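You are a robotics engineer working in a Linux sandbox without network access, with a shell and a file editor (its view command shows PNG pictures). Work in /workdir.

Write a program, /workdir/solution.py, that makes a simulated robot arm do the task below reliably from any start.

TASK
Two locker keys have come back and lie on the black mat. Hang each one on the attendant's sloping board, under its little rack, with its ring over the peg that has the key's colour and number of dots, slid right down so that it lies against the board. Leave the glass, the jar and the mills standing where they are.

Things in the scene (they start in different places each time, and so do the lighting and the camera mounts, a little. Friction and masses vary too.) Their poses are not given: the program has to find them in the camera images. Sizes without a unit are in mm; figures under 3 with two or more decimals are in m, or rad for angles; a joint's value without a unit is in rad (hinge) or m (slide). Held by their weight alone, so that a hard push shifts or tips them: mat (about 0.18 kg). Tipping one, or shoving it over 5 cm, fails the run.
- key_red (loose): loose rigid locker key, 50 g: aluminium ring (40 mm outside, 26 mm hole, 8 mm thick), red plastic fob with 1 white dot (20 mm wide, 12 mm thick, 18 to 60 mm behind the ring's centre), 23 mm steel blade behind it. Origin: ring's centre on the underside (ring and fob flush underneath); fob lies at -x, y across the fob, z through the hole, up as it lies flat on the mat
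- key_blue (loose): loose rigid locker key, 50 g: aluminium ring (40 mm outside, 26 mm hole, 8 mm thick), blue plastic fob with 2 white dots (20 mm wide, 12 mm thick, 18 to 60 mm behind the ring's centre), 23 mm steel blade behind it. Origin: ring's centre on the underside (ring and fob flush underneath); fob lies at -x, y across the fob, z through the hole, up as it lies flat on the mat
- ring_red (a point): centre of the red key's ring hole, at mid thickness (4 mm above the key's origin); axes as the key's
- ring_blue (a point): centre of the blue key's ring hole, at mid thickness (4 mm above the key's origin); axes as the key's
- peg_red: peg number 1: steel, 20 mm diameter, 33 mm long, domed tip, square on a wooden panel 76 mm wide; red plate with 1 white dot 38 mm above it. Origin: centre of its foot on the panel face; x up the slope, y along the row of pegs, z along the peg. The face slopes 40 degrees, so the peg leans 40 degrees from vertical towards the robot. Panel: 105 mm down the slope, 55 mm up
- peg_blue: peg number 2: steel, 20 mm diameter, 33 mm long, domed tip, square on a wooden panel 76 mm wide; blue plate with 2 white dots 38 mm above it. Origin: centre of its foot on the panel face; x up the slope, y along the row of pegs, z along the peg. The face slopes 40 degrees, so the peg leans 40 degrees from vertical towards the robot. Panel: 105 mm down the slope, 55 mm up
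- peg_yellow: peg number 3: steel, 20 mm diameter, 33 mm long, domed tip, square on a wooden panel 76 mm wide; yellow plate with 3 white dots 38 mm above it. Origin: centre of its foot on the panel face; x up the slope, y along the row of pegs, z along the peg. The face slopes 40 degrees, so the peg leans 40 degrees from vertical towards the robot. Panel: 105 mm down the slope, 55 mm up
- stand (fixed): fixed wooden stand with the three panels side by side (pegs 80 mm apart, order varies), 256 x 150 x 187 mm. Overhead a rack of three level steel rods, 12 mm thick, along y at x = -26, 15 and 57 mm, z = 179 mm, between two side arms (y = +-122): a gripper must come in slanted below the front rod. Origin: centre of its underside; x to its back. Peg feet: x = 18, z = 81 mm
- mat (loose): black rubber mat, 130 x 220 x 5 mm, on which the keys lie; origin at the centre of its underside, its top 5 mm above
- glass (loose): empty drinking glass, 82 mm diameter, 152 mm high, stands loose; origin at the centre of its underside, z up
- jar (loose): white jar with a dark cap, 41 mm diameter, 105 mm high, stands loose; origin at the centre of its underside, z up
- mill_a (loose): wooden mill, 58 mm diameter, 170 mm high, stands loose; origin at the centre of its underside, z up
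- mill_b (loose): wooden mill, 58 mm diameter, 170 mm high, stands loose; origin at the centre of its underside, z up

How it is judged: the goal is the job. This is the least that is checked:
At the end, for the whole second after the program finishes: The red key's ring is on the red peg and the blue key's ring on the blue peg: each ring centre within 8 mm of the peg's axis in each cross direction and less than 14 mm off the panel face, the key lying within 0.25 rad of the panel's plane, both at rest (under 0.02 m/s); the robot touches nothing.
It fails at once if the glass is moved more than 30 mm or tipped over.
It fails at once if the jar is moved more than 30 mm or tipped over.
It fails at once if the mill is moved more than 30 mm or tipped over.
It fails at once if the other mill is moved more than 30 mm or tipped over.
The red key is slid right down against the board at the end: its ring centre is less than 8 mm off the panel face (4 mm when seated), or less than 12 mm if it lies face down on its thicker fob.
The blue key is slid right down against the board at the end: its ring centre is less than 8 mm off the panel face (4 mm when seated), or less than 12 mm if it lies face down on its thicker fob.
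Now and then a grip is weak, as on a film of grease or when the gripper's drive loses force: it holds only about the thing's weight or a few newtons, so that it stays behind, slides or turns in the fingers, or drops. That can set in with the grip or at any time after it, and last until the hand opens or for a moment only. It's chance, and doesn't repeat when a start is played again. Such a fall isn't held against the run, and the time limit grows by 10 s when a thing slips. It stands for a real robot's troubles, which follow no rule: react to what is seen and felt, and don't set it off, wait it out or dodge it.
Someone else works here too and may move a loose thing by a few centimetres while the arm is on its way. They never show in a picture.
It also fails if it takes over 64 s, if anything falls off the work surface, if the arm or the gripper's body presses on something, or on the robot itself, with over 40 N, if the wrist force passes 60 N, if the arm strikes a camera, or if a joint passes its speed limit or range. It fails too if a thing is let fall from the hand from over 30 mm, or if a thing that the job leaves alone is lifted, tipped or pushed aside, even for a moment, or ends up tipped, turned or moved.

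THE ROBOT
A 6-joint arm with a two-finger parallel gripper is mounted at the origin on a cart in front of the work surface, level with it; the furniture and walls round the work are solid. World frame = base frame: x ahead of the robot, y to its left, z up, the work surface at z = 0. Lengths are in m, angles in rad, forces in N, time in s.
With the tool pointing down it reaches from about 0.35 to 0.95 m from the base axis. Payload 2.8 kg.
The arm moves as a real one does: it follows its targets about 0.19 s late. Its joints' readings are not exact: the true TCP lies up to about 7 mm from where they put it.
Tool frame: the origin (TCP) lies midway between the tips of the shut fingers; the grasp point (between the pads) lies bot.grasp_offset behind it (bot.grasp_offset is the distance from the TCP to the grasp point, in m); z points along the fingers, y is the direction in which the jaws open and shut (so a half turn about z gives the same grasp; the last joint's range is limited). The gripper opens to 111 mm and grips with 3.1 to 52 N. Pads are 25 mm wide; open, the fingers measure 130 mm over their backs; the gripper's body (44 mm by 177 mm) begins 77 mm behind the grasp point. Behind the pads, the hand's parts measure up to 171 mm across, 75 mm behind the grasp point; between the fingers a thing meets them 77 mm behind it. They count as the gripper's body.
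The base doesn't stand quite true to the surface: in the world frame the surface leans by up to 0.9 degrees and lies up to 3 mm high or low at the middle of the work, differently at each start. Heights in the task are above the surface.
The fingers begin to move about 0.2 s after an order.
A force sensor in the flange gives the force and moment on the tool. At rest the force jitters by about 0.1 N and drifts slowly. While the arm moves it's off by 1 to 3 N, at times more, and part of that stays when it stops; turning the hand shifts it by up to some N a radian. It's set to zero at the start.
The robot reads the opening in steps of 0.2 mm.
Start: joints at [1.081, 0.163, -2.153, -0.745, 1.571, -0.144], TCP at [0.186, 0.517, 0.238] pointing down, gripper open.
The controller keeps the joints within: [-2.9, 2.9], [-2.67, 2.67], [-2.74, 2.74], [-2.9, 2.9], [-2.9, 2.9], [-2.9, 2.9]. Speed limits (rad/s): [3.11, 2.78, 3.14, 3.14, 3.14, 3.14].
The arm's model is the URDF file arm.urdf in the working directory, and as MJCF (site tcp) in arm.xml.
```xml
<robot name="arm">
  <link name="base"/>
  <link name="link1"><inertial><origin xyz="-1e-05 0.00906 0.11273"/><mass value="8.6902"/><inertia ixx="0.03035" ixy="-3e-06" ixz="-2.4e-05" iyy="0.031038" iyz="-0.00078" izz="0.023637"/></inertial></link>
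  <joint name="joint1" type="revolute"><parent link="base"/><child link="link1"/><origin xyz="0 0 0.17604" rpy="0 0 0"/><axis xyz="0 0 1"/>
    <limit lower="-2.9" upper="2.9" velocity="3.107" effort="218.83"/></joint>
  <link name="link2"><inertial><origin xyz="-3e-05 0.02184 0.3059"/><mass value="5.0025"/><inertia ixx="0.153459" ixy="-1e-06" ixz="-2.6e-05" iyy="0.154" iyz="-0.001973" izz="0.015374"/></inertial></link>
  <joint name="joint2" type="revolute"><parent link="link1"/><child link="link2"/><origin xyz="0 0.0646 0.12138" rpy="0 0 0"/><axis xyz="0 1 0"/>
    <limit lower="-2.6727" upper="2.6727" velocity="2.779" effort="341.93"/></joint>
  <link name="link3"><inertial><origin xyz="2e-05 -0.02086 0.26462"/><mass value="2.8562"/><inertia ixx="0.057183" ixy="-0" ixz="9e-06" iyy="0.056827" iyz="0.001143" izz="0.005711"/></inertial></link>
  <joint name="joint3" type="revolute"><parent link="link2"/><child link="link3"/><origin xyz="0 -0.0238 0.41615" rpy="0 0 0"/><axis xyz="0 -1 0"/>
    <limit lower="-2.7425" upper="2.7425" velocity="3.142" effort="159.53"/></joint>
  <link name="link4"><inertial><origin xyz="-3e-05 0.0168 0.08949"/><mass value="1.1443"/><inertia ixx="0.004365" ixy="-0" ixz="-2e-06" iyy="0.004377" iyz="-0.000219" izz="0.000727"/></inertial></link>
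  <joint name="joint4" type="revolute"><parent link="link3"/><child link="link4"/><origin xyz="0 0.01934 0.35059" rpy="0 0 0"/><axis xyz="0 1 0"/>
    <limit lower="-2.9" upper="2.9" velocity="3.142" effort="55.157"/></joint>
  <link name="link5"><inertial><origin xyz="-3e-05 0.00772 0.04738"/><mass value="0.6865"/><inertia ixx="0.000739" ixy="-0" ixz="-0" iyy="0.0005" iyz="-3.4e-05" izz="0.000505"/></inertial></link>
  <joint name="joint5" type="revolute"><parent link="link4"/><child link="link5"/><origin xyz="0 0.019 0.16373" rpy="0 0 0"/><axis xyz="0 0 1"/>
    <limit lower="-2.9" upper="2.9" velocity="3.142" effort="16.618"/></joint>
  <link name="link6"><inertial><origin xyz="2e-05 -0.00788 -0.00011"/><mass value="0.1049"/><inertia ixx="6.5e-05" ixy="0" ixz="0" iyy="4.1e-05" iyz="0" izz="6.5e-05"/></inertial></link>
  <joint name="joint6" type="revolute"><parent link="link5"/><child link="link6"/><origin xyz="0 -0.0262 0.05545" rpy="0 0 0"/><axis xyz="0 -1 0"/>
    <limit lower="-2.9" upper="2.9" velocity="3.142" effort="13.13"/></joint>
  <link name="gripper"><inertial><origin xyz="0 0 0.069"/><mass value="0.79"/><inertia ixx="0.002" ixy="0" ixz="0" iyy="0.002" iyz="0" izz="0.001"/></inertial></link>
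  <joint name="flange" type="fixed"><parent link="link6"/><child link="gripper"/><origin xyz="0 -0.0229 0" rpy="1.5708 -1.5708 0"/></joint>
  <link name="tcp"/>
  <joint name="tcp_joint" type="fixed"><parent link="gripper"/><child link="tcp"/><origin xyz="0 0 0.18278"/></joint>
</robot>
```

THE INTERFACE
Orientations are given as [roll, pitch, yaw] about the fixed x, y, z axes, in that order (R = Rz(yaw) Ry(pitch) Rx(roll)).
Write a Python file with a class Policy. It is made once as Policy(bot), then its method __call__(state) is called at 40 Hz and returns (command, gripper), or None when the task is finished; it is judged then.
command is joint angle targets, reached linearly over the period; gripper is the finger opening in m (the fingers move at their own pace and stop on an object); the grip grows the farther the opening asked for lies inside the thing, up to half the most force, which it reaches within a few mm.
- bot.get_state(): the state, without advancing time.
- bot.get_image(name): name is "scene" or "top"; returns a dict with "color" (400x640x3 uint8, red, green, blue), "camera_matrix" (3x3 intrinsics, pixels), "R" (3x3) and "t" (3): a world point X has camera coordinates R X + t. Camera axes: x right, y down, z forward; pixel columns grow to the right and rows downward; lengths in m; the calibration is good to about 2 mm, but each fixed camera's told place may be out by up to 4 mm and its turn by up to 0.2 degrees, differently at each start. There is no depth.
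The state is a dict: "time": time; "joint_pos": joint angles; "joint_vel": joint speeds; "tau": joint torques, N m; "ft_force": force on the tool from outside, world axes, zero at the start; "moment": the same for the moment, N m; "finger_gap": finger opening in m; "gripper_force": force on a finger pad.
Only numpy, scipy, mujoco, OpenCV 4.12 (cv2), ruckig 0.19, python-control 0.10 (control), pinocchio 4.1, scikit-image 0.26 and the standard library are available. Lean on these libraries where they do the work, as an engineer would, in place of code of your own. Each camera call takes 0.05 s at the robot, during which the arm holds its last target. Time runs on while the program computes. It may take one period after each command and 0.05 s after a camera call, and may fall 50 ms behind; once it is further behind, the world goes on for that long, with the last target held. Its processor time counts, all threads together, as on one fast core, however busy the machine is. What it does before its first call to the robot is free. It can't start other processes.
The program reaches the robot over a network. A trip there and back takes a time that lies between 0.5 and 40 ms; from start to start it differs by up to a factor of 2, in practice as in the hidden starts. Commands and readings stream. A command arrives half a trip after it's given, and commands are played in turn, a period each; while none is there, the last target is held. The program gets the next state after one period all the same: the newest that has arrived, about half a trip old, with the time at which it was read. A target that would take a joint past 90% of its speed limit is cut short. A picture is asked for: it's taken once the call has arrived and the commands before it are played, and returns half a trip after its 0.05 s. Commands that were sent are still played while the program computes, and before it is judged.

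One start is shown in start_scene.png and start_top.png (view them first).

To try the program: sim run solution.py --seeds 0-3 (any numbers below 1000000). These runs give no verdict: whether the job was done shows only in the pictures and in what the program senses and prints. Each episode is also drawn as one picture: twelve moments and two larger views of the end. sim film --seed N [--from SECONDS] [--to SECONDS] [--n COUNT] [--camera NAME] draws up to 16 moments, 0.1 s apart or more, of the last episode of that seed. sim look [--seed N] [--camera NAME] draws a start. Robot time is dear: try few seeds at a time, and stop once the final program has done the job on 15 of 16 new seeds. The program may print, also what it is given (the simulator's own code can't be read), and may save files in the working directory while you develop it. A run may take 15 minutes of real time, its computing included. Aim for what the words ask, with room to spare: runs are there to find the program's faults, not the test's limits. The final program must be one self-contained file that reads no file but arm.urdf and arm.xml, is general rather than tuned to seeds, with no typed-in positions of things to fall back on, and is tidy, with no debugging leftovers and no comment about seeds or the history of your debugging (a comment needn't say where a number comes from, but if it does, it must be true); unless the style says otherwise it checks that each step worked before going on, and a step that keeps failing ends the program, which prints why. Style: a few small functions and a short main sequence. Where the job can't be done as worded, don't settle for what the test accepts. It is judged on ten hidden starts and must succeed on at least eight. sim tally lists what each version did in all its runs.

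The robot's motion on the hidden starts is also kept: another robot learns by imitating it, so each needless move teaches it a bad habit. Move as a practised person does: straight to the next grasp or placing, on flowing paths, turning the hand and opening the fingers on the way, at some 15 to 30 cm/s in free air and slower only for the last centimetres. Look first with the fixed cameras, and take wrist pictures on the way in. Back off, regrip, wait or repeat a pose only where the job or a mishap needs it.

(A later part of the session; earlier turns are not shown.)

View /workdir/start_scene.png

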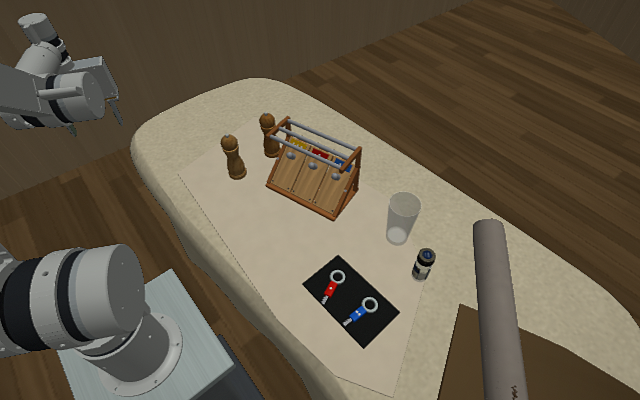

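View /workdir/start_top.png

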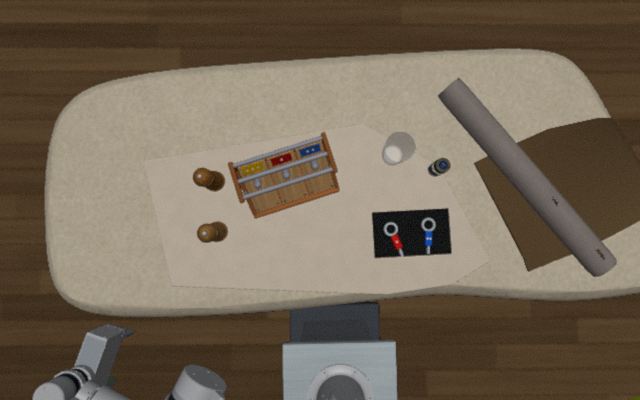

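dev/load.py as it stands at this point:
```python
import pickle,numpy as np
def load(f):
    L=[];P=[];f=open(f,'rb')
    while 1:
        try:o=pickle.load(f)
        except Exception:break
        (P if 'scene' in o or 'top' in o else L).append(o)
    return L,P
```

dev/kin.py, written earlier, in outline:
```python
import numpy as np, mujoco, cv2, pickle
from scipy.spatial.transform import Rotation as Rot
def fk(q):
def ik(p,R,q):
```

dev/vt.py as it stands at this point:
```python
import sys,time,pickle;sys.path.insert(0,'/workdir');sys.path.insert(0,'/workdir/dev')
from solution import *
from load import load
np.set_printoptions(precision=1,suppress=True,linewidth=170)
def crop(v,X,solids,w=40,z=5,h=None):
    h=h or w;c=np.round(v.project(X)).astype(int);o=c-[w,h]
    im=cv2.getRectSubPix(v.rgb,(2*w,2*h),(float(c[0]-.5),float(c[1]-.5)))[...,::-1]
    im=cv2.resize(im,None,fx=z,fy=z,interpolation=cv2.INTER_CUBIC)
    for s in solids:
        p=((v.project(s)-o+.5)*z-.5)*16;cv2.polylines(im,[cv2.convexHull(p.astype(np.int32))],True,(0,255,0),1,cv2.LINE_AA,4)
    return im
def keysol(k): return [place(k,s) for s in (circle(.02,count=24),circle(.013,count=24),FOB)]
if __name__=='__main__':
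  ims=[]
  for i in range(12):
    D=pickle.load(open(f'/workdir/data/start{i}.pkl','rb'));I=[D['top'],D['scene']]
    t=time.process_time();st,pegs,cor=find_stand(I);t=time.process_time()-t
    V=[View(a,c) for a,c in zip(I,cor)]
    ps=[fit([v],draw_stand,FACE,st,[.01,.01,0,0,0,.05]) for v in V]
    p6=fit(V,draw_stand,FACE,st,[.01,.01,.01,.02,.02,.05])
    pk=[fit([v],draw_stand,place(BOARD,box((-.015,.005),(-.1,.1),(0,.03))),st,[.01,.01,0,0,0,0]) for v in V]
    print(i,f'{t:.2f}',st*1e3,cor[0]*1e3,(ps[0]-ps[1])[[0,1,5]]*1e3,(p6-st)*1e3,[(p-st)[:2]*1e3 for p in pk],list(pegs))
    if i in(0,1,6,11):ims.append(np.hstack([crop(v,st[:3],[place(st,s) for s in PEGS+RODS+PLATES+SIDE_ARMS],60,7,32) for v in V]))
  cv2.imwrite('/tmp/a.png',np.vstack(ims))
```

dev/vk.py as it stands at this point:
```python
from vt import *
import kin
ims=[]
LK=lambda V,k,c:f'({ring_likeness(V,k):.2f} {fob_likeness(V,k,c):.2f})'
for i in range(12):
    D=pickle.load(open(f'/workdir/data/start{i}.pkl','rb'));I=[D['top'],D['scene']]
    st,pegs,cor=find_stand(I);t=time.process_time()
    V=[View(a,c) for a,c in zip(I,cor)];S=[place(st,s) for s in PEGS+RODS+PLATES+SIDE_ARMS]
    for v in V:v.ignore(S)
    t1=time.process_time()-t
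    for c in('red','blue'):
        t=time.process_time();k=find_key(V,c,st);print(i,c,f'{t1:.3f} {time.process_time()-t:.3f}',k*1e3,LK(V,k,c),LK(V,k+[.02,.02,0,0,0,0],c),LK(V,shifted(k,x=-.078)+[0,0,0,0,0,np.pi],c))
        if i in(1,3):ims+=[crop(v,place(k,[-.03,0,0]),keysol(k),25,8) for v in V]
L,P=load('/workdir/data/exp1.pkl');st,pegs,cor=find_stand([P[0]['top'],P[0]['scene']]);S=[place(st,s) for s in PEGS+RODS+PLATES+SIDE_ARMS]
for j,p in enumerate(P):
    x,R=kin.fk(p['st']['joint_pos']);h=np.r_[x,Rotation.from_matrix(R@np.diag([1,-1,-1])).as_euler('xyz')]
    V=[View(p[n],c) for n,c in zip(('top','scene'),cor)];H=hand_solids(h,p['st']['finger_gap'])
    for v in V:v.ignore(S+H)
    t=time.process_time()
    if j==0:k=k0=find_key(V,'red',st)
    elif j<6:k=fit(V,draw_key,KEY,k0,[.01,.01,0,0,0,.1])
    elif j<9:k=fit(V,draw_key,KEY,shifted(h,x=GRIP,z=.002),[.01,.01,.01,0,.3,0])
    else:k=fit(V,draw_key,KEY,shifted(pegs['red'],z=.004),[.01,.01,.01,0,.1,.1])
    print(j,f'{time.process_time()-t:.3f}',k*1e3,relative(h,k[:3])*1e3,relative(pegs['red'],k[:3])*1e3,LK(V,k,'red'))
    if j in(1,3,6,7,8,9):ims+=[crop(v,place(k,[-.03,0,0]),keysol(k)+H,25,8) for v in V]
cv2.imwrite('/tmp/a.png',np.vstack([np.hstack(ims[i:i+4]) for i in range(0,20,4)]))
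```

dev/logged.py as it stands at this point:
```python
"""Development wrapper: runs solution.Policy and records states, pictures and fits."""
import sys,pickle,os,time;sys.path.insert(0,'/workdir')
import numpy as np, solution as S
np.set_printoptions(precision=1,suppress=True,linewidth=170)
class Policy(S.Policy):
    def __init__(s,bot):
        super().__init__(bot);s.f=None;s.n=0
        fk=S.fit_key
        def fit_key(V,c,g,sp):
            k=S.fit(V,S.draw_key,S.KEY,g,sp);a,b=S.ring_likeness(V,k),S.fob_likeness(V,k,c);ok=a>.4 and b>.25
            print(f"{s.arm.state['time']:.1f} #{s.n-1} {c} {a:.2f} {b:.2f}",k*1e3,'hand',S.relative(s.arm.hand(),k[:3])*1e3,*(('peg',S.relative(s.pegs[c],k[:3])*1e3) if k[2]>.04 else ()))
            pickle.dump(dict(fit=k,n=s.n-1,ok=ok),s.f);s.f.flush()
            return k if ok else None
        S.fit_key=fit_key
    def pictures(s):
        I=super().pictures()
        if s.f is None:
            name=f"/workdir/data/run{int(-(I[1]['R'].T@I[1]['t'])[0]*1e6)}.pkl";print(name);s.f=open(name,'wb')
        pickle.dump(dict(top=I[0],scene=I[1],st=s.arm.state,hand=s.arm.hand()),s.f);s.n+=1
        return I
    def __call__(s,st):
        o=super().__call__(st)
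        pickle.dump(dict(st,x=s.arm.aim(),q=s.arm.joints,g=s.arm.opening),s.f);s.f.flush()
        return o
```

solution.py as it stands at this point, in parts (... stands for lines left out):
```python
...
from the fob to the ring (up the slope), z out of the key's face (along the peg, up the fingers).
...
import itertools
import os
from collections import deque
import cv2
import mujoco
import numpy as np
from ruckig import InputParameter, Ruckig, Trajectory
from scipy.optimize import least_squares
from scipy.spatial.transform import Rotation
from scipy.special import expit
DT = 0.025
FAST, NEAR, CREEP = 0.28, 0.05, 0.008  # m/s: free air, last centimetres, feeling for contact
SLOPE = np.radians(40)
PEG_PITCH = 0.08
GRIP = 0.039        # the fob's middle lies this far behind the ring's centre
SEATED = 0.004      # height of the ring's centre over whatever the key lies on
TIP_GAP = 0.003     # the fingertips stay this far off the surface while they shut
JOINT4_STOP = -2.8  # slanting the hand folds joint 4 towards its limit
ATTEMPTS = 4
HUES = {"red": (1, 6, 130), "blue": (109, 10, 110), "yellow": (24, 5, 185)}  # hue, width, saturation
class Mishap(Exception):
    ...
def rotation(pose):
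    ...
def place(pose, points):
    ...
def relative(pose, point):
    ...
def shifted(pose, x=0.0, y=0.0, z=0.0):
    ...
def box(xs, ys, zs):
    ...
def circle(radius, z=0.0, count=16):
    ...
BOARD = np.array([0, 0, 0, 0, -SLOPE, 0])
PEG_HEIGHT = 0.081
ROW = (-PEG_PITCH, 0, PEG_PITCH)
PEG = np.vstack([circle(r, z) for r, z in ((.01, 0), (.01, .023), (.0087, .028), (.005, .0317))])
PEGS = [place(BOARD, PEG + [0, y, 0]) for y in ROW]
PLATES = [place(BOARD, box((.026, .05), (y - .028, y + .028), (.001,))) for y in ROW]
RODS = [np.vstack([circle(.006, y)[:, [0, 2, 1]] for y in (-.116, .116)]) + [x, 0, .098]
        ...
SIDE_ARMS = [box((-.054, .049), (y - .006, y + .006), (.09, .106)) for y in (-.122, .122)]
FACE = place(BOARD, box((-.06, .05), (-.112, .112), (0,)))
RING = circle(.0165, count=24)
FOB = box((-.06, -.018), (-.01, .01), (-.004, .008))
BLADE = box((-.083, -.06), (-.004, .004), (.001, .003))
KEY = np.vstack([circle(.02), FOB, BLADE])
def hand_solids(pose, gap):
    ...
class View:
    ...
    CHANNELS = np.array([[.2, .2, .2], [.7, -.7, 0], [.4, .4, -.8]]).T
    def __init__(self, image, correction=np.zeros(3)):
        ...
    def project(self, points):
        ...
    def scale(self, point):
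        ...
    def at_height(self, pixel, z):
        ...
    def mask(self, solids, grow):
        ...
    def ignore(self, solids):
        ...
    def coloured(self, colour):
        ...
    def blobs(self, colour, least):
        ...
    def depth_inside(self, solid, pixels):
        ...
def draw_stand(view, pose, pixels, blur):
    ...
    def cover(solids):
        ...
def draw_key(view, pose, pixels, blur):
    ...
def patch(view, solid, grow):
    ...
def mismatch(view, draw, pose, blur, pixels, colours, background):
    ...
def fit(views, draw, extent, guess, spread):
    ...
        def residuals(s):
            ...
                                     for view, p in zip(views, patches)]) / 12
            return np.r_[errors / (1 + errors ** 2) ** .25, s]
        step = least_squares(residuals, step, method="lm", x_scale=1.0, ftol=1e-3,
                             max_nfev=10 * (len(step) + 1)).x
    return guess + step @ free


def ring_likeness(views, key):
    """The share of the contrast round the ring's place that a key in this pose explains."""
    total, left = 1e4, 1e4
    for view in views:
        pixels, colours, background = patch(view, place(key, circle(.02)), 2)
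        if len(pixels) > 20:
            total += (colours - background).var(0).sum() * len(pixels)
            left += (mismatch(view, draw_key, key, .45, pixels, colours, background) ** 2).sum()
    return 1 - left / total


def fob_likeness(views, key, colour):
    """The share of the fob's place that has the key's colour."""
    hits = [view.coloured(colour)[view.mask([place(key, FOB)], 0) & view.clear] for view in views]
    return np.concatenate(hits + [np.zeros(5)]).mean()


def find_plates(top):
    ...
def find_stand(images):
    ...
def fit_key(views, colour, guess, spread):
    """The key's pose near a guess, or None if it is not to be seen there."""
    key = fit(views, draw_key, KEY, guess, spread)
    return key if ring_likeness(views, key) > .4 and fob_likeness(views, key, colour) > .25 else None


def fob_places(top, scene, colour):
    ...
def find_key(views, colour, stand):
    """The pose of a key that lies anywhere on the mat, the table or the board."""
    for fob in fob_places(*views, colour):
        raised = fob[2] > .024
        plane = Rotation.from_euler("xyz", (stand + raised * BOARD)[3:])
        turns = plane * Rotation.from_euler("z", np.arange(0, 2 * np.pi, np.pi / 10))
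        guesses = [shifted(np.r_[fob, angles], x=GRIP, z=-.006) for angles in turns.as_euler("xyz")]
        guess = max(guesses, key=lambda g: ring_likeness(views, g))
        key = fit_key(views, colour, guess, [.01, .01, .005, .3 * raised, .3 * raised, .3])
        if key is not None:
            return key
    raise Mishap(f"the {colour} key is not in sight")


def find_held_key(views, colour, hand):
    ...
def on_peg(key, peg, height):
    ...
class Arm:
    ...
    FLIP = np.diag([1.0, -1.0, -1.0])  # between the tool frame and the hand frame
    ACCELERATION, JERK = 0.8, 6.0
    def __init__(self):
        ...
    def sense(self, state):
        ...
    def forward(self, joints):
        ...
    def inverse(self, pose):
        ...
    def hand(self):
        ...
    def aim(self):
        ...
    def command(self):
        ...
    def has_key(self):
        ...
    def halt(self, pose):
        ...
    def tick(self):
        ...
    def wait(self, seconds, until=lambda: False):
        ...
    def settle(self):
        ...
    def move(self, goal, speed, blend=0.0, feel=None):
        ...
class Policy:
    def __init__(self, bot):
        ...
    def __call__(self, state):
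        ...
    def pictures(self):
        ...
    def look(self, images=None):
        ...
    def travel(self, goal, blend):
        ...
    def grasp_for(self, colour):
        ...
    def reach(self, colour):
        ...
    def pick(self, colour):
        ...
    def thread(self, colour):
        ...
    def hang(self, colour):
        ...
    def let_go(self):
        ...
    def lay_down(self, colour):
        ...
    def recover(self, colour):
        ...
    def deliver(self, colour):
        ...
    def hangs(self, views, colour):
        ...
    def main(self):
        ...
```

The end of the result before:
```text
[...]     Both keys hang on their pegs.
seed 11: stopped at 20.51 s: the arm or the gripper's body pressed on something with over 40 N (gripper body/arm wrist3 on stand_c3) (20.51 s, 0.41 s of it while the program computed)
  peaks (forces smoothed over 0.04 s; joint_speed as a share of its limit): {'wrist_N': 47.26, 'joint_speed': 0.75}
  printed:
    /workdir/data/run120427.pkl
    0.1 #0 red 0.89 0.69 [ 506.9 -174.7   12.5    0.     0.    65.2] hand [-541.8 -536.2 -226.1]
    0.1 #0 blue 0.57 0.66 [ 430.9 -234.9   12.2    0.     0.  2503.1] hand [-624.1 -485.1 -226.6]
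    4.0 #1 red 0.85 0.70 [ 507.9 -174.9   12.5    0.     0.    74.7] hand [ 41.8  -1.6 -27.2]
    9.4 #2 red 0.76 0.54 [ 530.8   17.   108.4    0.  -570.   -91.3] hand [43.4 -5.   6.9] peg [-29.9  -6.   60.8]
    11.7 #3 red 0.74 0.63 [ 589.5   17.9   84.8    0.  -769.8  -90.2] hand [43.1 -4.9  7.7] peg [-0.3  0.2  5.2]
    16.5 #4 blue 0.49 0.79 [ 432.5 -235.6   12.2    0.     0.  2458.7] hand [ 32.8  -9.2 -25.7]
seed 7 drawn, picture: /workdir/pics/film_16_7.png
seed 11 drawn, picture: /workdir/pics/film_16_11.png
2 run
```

```bash
cd /workdir/dev; cat > plot.py <<'E'
import sys;from load import *;from kin import *
import matplotlib;matplotlib.use('Agg');import matplotlib.pyplot as plt
fs=sys.argv[1:];f,A=plt.subplots(4*len(fs),1,figsize=(20,9*len(fs)))
for i,n in enumerate(fs):
    L,P=load(f'/workdir/data/run{n}.pkl');L=[l for l in L if 'q' in l];a=A[4*i:]
    t=np.array([l['time'] for l in L]);x=np.array([l['x'] for l in L]);p=np.array([fk(l['joint_pos'])[0] for l in L]);F=np.array([l['ft_force'] for l in L])
    a[0].plot(t[1:],np.linalg.norm(np.diff(p,axis=0),axis=1)/np.maximum(np.diff(t),.01));a[0].plot(t,p[:,2]);a[0].set_ylim(0,.45);a[0].set_title(n)
    a[1].plot(t,F);a[2].plot(t,[l['finger_gap']*1e3 for l in L]);a[2].plot(t,[l['gripper_force'] for l in L]);a[2].set_ylim(0,50)
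    a[3].plot(t,[l['joint_pos'][2:4] for l in L])
    for b in a[:4]:b.grid();b.set_xticks(np.arange(0,t[-1],1))
plt.tight_layout();plt.savefig('/tmp/b.png',dpi=85)
E
python plot.py 119202 120427
```

View /tmp/b.png

View /workdir/pics/film_16_7.png

View /workdir/pics/film_16_11.png

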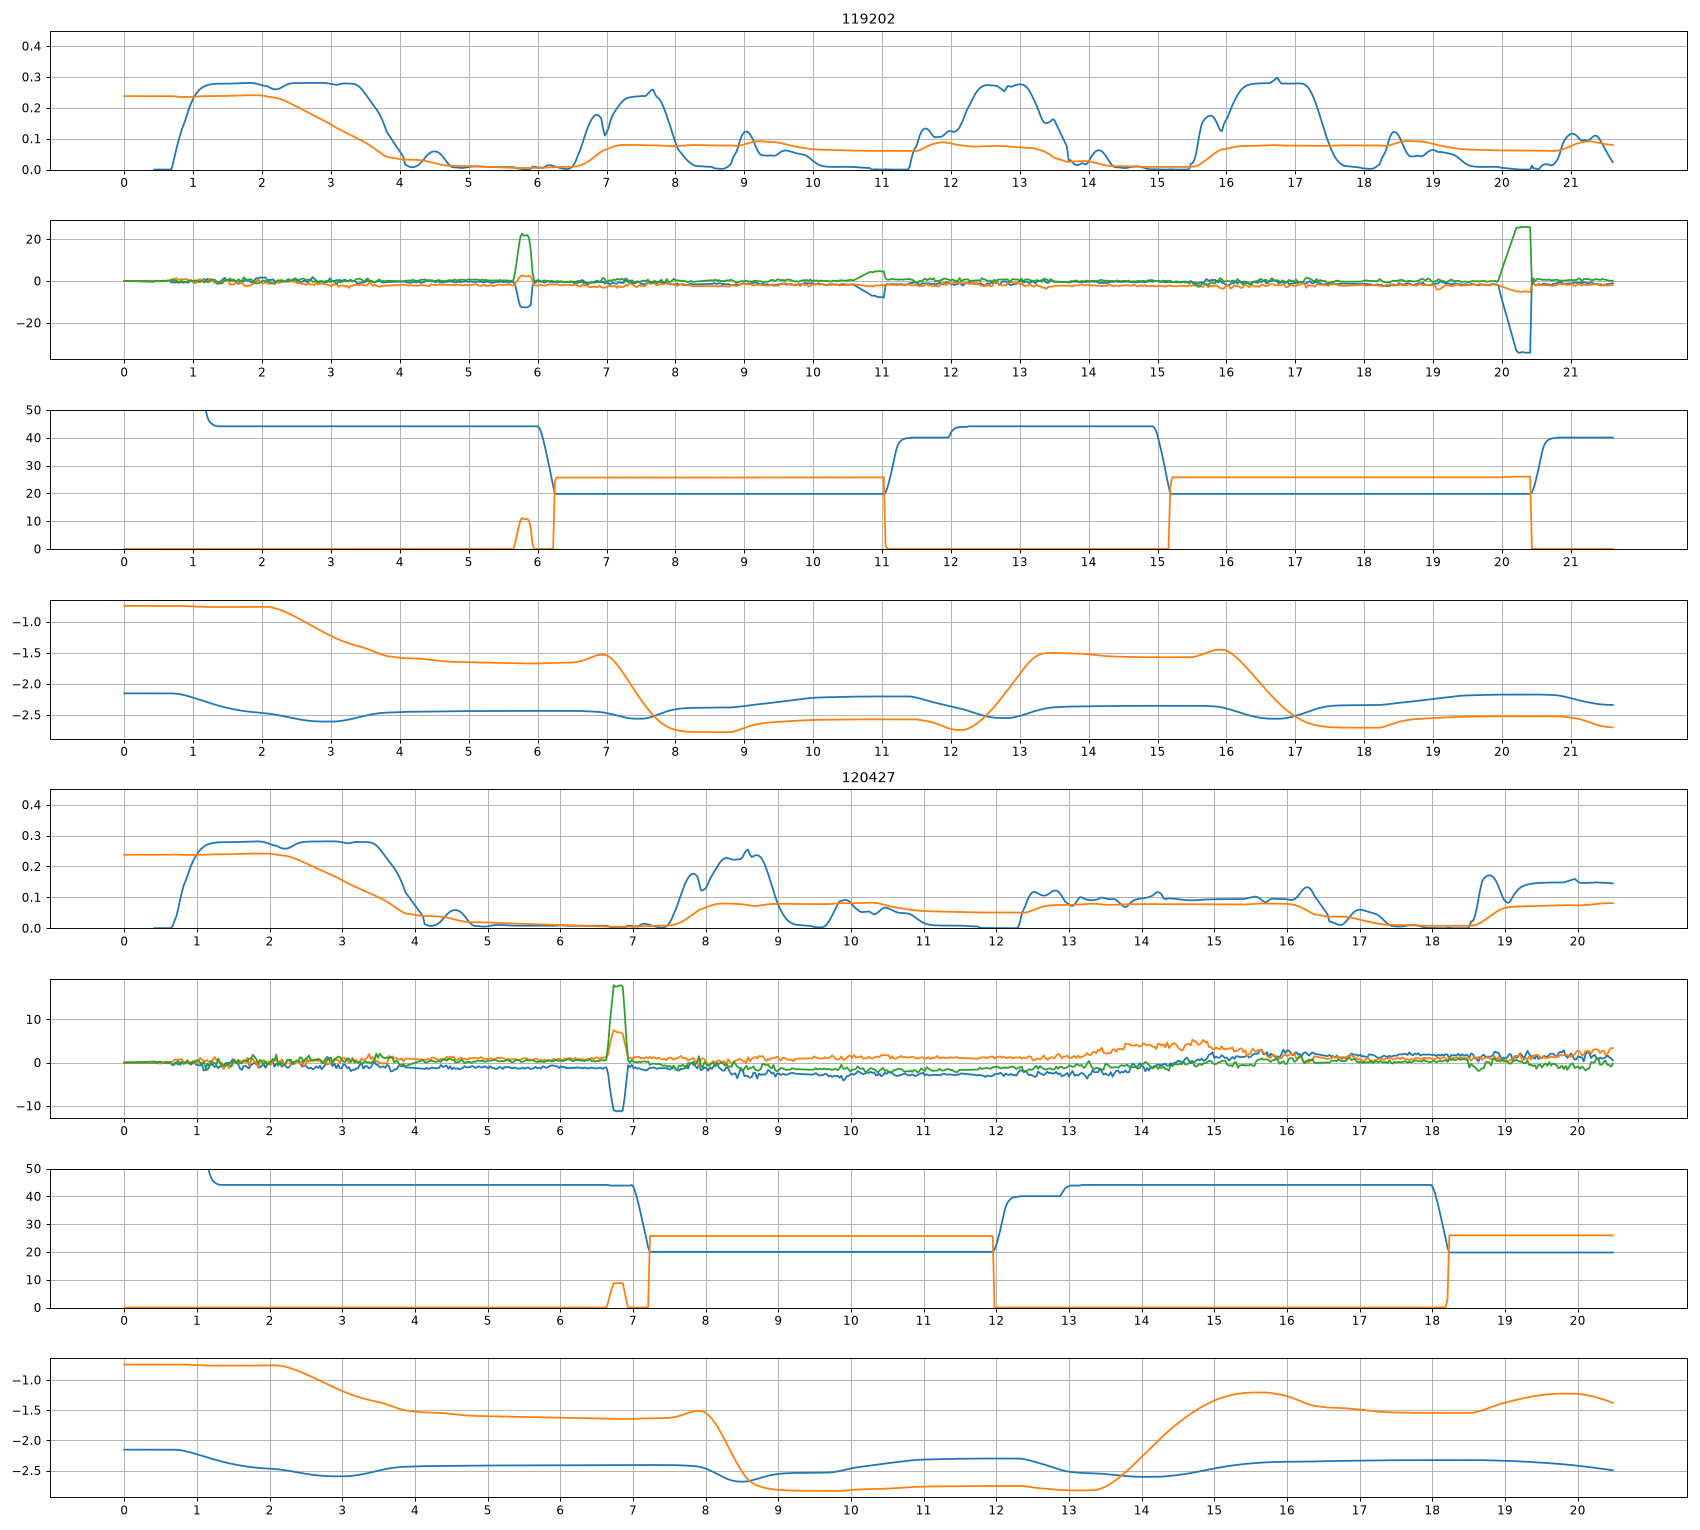

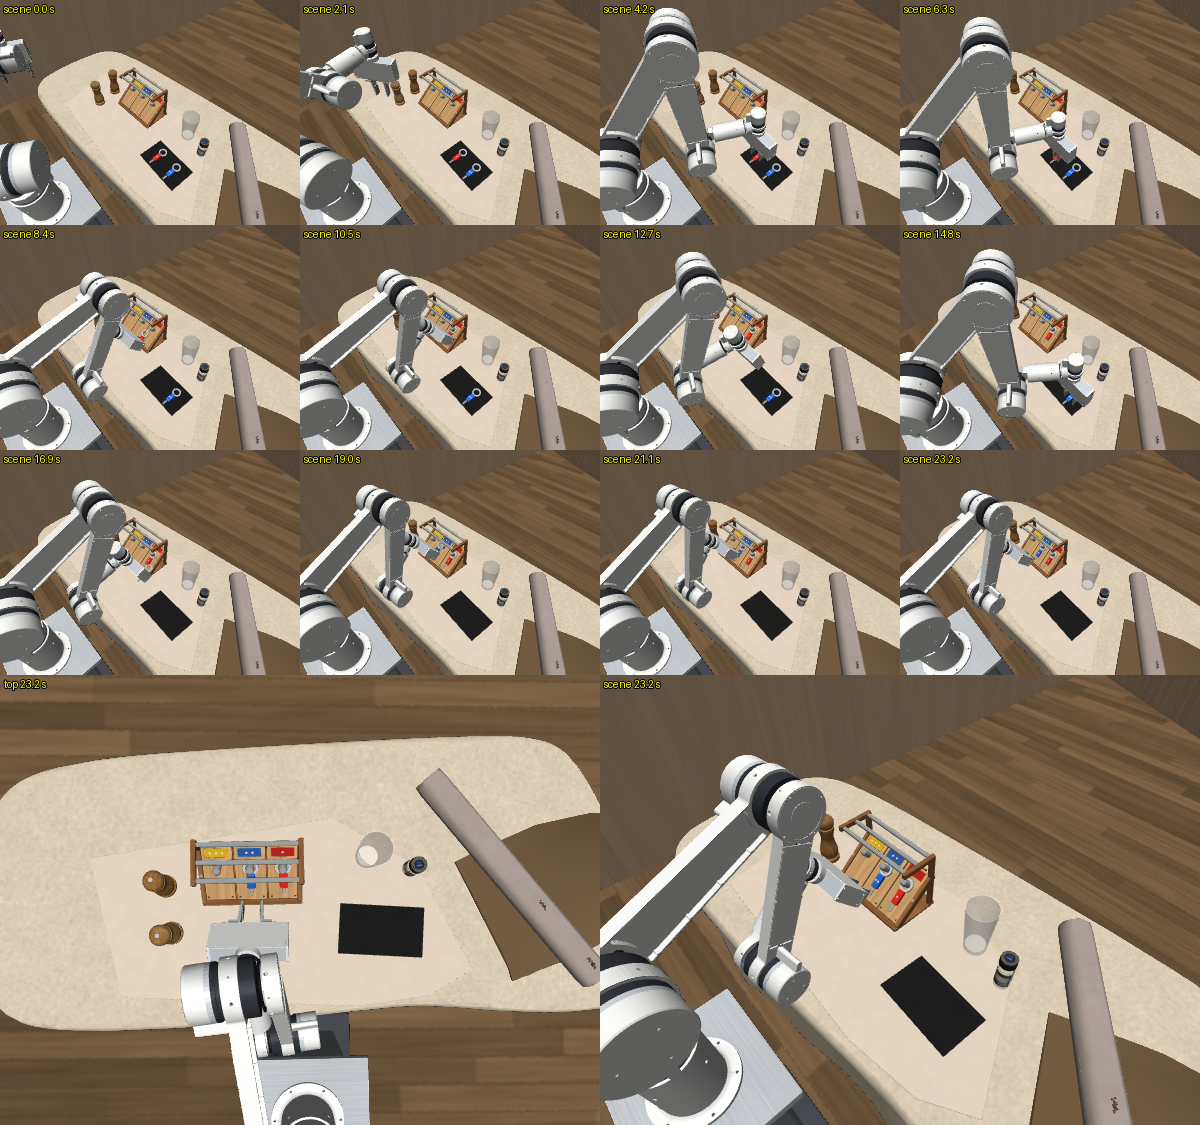

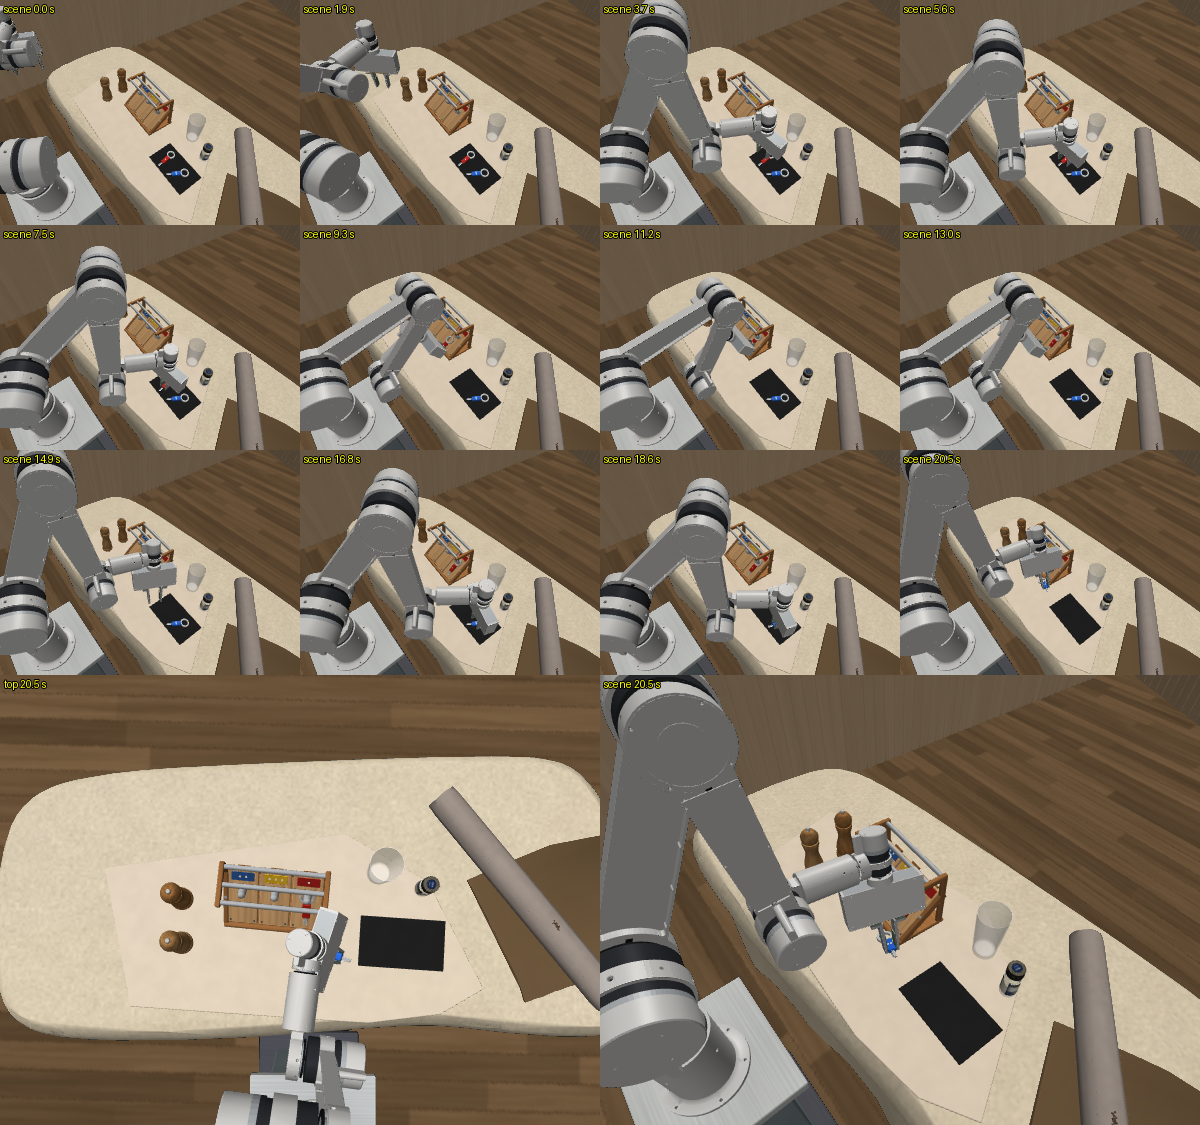

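```bash
cd /workdir; python - <<'E'
s=open('/workdir/solution.py').read()
a=s.index('def ring_likeness');b=s.index('def fob_likeness')
s=s[:a]+'''def ring_likeness(views, key, blur=.45):
    """How much contrast round the ring's place a key in this pose explains, and what share."""
    total, left = 1e4, 1e4
    for view in views:
        pixels, colours, background = patch(view, place(key, circle(.02)), 3)
        if len(pixels) > 20:
            total += (colours - background).var(0).sum() * len(pixels)
            left += (mismatch(view, draw_key, key, blur, pixels, colours, background) ** 2).sum()
    return total - left, 1 - left / total


'''+s[b:]
s=s.replace("ring_likeness(views, key) > .4","ring_likeness(views, key)[1] > .4")
a=s.index("        guess = max(guesses");b=s.index("    raise Mishap(f\"the {colour} key is not in sight")
s=s[:a]+'''        best = np.argmax([fob_likeness(views, g, colour) for g in guesses[:10]])
        spread = [.01, .01, .005, .3 * raised, .3 * raised, .3]
        ends = [fit_key(views, colour, guess, spread) for guess in guesses[best::10]]
        ends = [key for key in ends if key is not None]
        if ends:
            return max(ends, key=lambda key: ring_likeness(views, key)[0])
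'''+s[b:]
s=s.replace("def ring_likeness(views, key, blur=.45)","def ring_likeness(views, key)").replace("draw_key, key, blur, pixels, colours, background) ** 2","draw_key, key, .45, pixels, colours, background) ** 2")
open('/workdir/solution.py','w').write(s)
v=open('dev/vk.py').read().replace("{ring_likeness(V,k):.2f}","{ring_likeness(V,k)[0]/1e3:.0f} {ring_likeness(V,k)[1]:.2f}").replace("LK(V,shifted(k,x=-.078)+[0,0,0,0,0,np.pi],c)","LK(V,fit(V,draw_key,KEY,shifted(k,x=-.078)+[0,0,0,0,0,np.pi],[.01,.01,.005,0,0,.3]),c)");open('dev/vk.py','w').write(v)
v=open('dev/logged.py').read().replace("S.ring_likeness(V,k),","S.ring_likeness(V,k)[1],");open('dev/logged.py','w').write(v)
E
cd dev;OMP_NUM_THREADS=1 python vk.py
cat > armfit.py <<'E'
from vt import *
import kin
def cyl(r,ax,a,b):
    c=np.vstack([circle(r,a),circle(r,b)]);return c if ax=='z' else c[:,[0,2,1]]
PARTS=[(0,cyl(.062,'z',0,.2)),(1,cyl(.075,'z',0,.2)),(2,cyl(.075,'y',-.05,.07)),(3,cyl(.062,'y',-.075,.08)),(3,box((-.035,.035),(-.045,-.02),(0,.35))),(4,cyl(.045,'y',-.07,.06)),(4,cyl(.032,'z',.04,.165)+[0,.019,0]),(6,cyl(.031,'y',-.02,.085))]
def solids(q):
    kin.fk(q);return [p@kin.d.xmat[b].reshape(3,3).T+kin.d.xpos[b] for b,p in PARTS]
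if __name__=='__main__':
  ims=[]
  for n,j in(('120427',2),('119202',5),('119202',1)):
    L,P=load(f'/workdir/data/run{n}.pkl');st,pegs,cor=find_stand([P[0]['top'],P[0]['scene']]);p=P[j]
    V=[View(p[n],c) for n,c in zip(('top','scene'),cor)]
    ims.append(np.hstack([crop(v,np.array([.35,0,.22]),solids(p['st']['joint_pos'])+hand_solids(p['hand'],.02),150,3,110) for v in V]))
  cv2.imwrite('/tmp/a.png',np.vstack(ims))
E
python armfit.py
```

View /tmp/a.png

```text
0 red 0.033 0.159 [ 488.3 -290.3    4.7    0.     0.    60.7] (1100 0.89 0.73) (86 0.16 0.10) (665 0.57 0.72)
0 blue 0.033 0.112 [ 492.1 -184.6    6.4    0.     0.   161.8] (853 0.89 0.63) (171 0.21 0.11) (296 0.43 0.66)
1 red 0.031 0.097 [ 479.7 -180.1   11.9    0.     0.   267.4] (1219 0.90 0.75) (468 0.42 0.16) (948 0.72 0.74)
1 blue 0.031 0.121 [ 476.1 -301.2   11.6    0.     0.   616. ] (905 0.88 0.69) (92 0.18 0.26) (508 0.45 0.61)
2 red 0.031 0.105 [ 433.3 -146.8    8.1    0.     0.  2713.1] (1232 0.62 0.71) (166 0.12 0.01) (1082 0.88 0.72)
2 blue 0.031 0.098 [ 511.  -290.3    8.2    0.     0.  -583.2] (1070 0.80 0.66) (29 0.05 0.00) (363 0.59 0.66)
3 red 0.031 0.106 [ 516.1 -172.8   11.     0.     0.   445.8] (1216 0.82 0.73) (196 0.21 0.20) (517 0.57 0.76)
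3 blue 0.031 0.101 [ 495.8 -278.1   11.4    0.     0.  -760.6] (820 0.90 0.65) (97 0.18 0.00) (310 0.45 0.66)
4 red 0.031 0.104 [ 520.1 -188.     9.8    0.     0.    28.1] (1288 0.83 0.73) (188 0.22 0.07) (565 0.69 0.73)
4 blue 0.031 0.111 [ 513.7 -301.3    9.8    0.     0.  -175.6] (926 0.87 0.69) (109 0.22 0.01) (584 0.65 0.68)
5 red 0.030 0.103 [ 502.  -277.9    3.4    0.     0.   260.5] (1564 0.84 0.76) (75 0.12 0.16) (869 0.58 0.76)
5 blue 0.030 0.109 [ 485.7 -157.5    5.9    0.     0.   527.9] (961 0.89 0.75) (298 0.30 0.23) (787 0.71 0.73)
6 red 0.030 0.107 [ 470.1 -156.4    8.3    0.     0.   389.1] (690 0.87 0.76) (37 0.14 0.18) (541 0.60 0.74)
6 blue 0.030 0.095 [ 484.1 -268.1    6.8    0.     0.  -484.7] (564 0.88 0.65) (54 0.18 0.00) (308 0.62 0.66)
7 red 0.030 0.086 [ 505.2 -154.9    5.5    0.     0.   -41. ] (1026 0.83 0.78) (179 0.27 0.08) (775 0.71 0.77)
7 blue 0.030 0.102 [ 495.3 -250.9    3.8    0.     0.   -49.9] (851 0.82 0.72) (89 0.20 0.07) (655 0.65 0.71)
8 red 0.031 0.104 [ 484.3 -172.7   13.2    0.     0.  -599.9] (1202 0.89 0.72) (67 0.10 0.00) (764 0.49 0.73)
8 blue 0.031 0.099 [ 494.3 -282.1   13.1    0.     0.   240.4] (887 0.90 0.66) (77 0.15 0.11) (379 0.38 0.66)
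9 red 0.031 0.097 [ 511.9 -293.6   13.9    0.     0.   486.9] (1287 0.82 0.75) (39 0.07 0.22) (827 0.58 0.74)
9 blue 0.031 0.095 [ 513.6 -178.9   12.9    0.     0.   546. ] (1006 0.85 0.73) (302 0.29 0.23) (391 0.65 0.71)
10 red 0.031 0.124 [ 474.7 -254.7    6.5    0.     0.  -180.3] (953 0.91 0.71) (45 0.11 0.02) (456 0.50 0.75)
10 blue 0.031 0.103 [ 467.3 -138.7    8.2    0.     0.   319.2] (667 0.90 0.64) (283 0.34 0.14) (412 0.56 0.64)
11 red 0.029 0.104 [ 506.9 -174.7   12.6    0.     0.    66.1] (909 0.89 0.68) (304 0.33 0.10) (567 0.58 0.67)
11 blue 0.029 0.127 [ 493.  -278.5   13.3    0.     0.  -582.1] (847 0.89 0.68) (24 0.06 0.00) (535 0.60 0.68)
0 0.085 [ 505.2 -154.9    5.5    0.     0.   -41. ] [-523.7 -528.  -233. ] [-152.4 -206.5   29.4] (1026 0.83 0.78)
1 0.020 [ 504.1 -154.3    5.5    0.     0.   -43.2] [ 54.5  -1.3 -86.6] [-153.3 -205.9   30.1] (457 0.76 0.64)
2 0.021 [ 506.1 -156.9    5.5    0.     0.   -75.3] [ 45.8  -3.6 -28.3] [-151.7 -208.5   28.8] (109 0.65 0.69)
3 0.020 [ 506.1 -155.4    5.5    0.     0.   -50.7] [ 40.6  -2.2 -13.3] [-151.8 -207.    28.8] (161 0.88 0.76)
4 0.019 [ 506.  -155.4    5.5    0.     0.   -59. ] [40.9 -1.9  0.3] [-151.8 -206.9   28.9] (160 0.89 0.78)
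5 0.018 [ 507.  -155.3    5.5    0.     0.   -35.2] [41.2 -2.9  0.2] [-151.1 -206.9   28.2] (164 0.90 0.69)
6 0.027 [ 580.5   46.5  104.1    0.  -644.5   -0.1] [38.4 -3.4  1.4] [-31.6  -5.   56.6] (495 0.75 0.56)
7 0.021 [ 611.    47.2  114.2    0.1 -768.8   -0.1] [38.  -2.8 -0. ] [-1.7 -4.2 44.8] (257 0.77 0.69)
8 0.030 [ 622.    47.8  101.7    0.8 -763.7    0.3] [37.7 -2.9 -0.2] [-1.4 -3.7 28.1] (187 0.69 0.69)
9 0.031 [ 635.9   50.7   82.4    0.  -790.3  -13.6] [ 66.9   0.7 -55.8] [-3.1 -0.7  4.4] (270 0.75 0.64)
```

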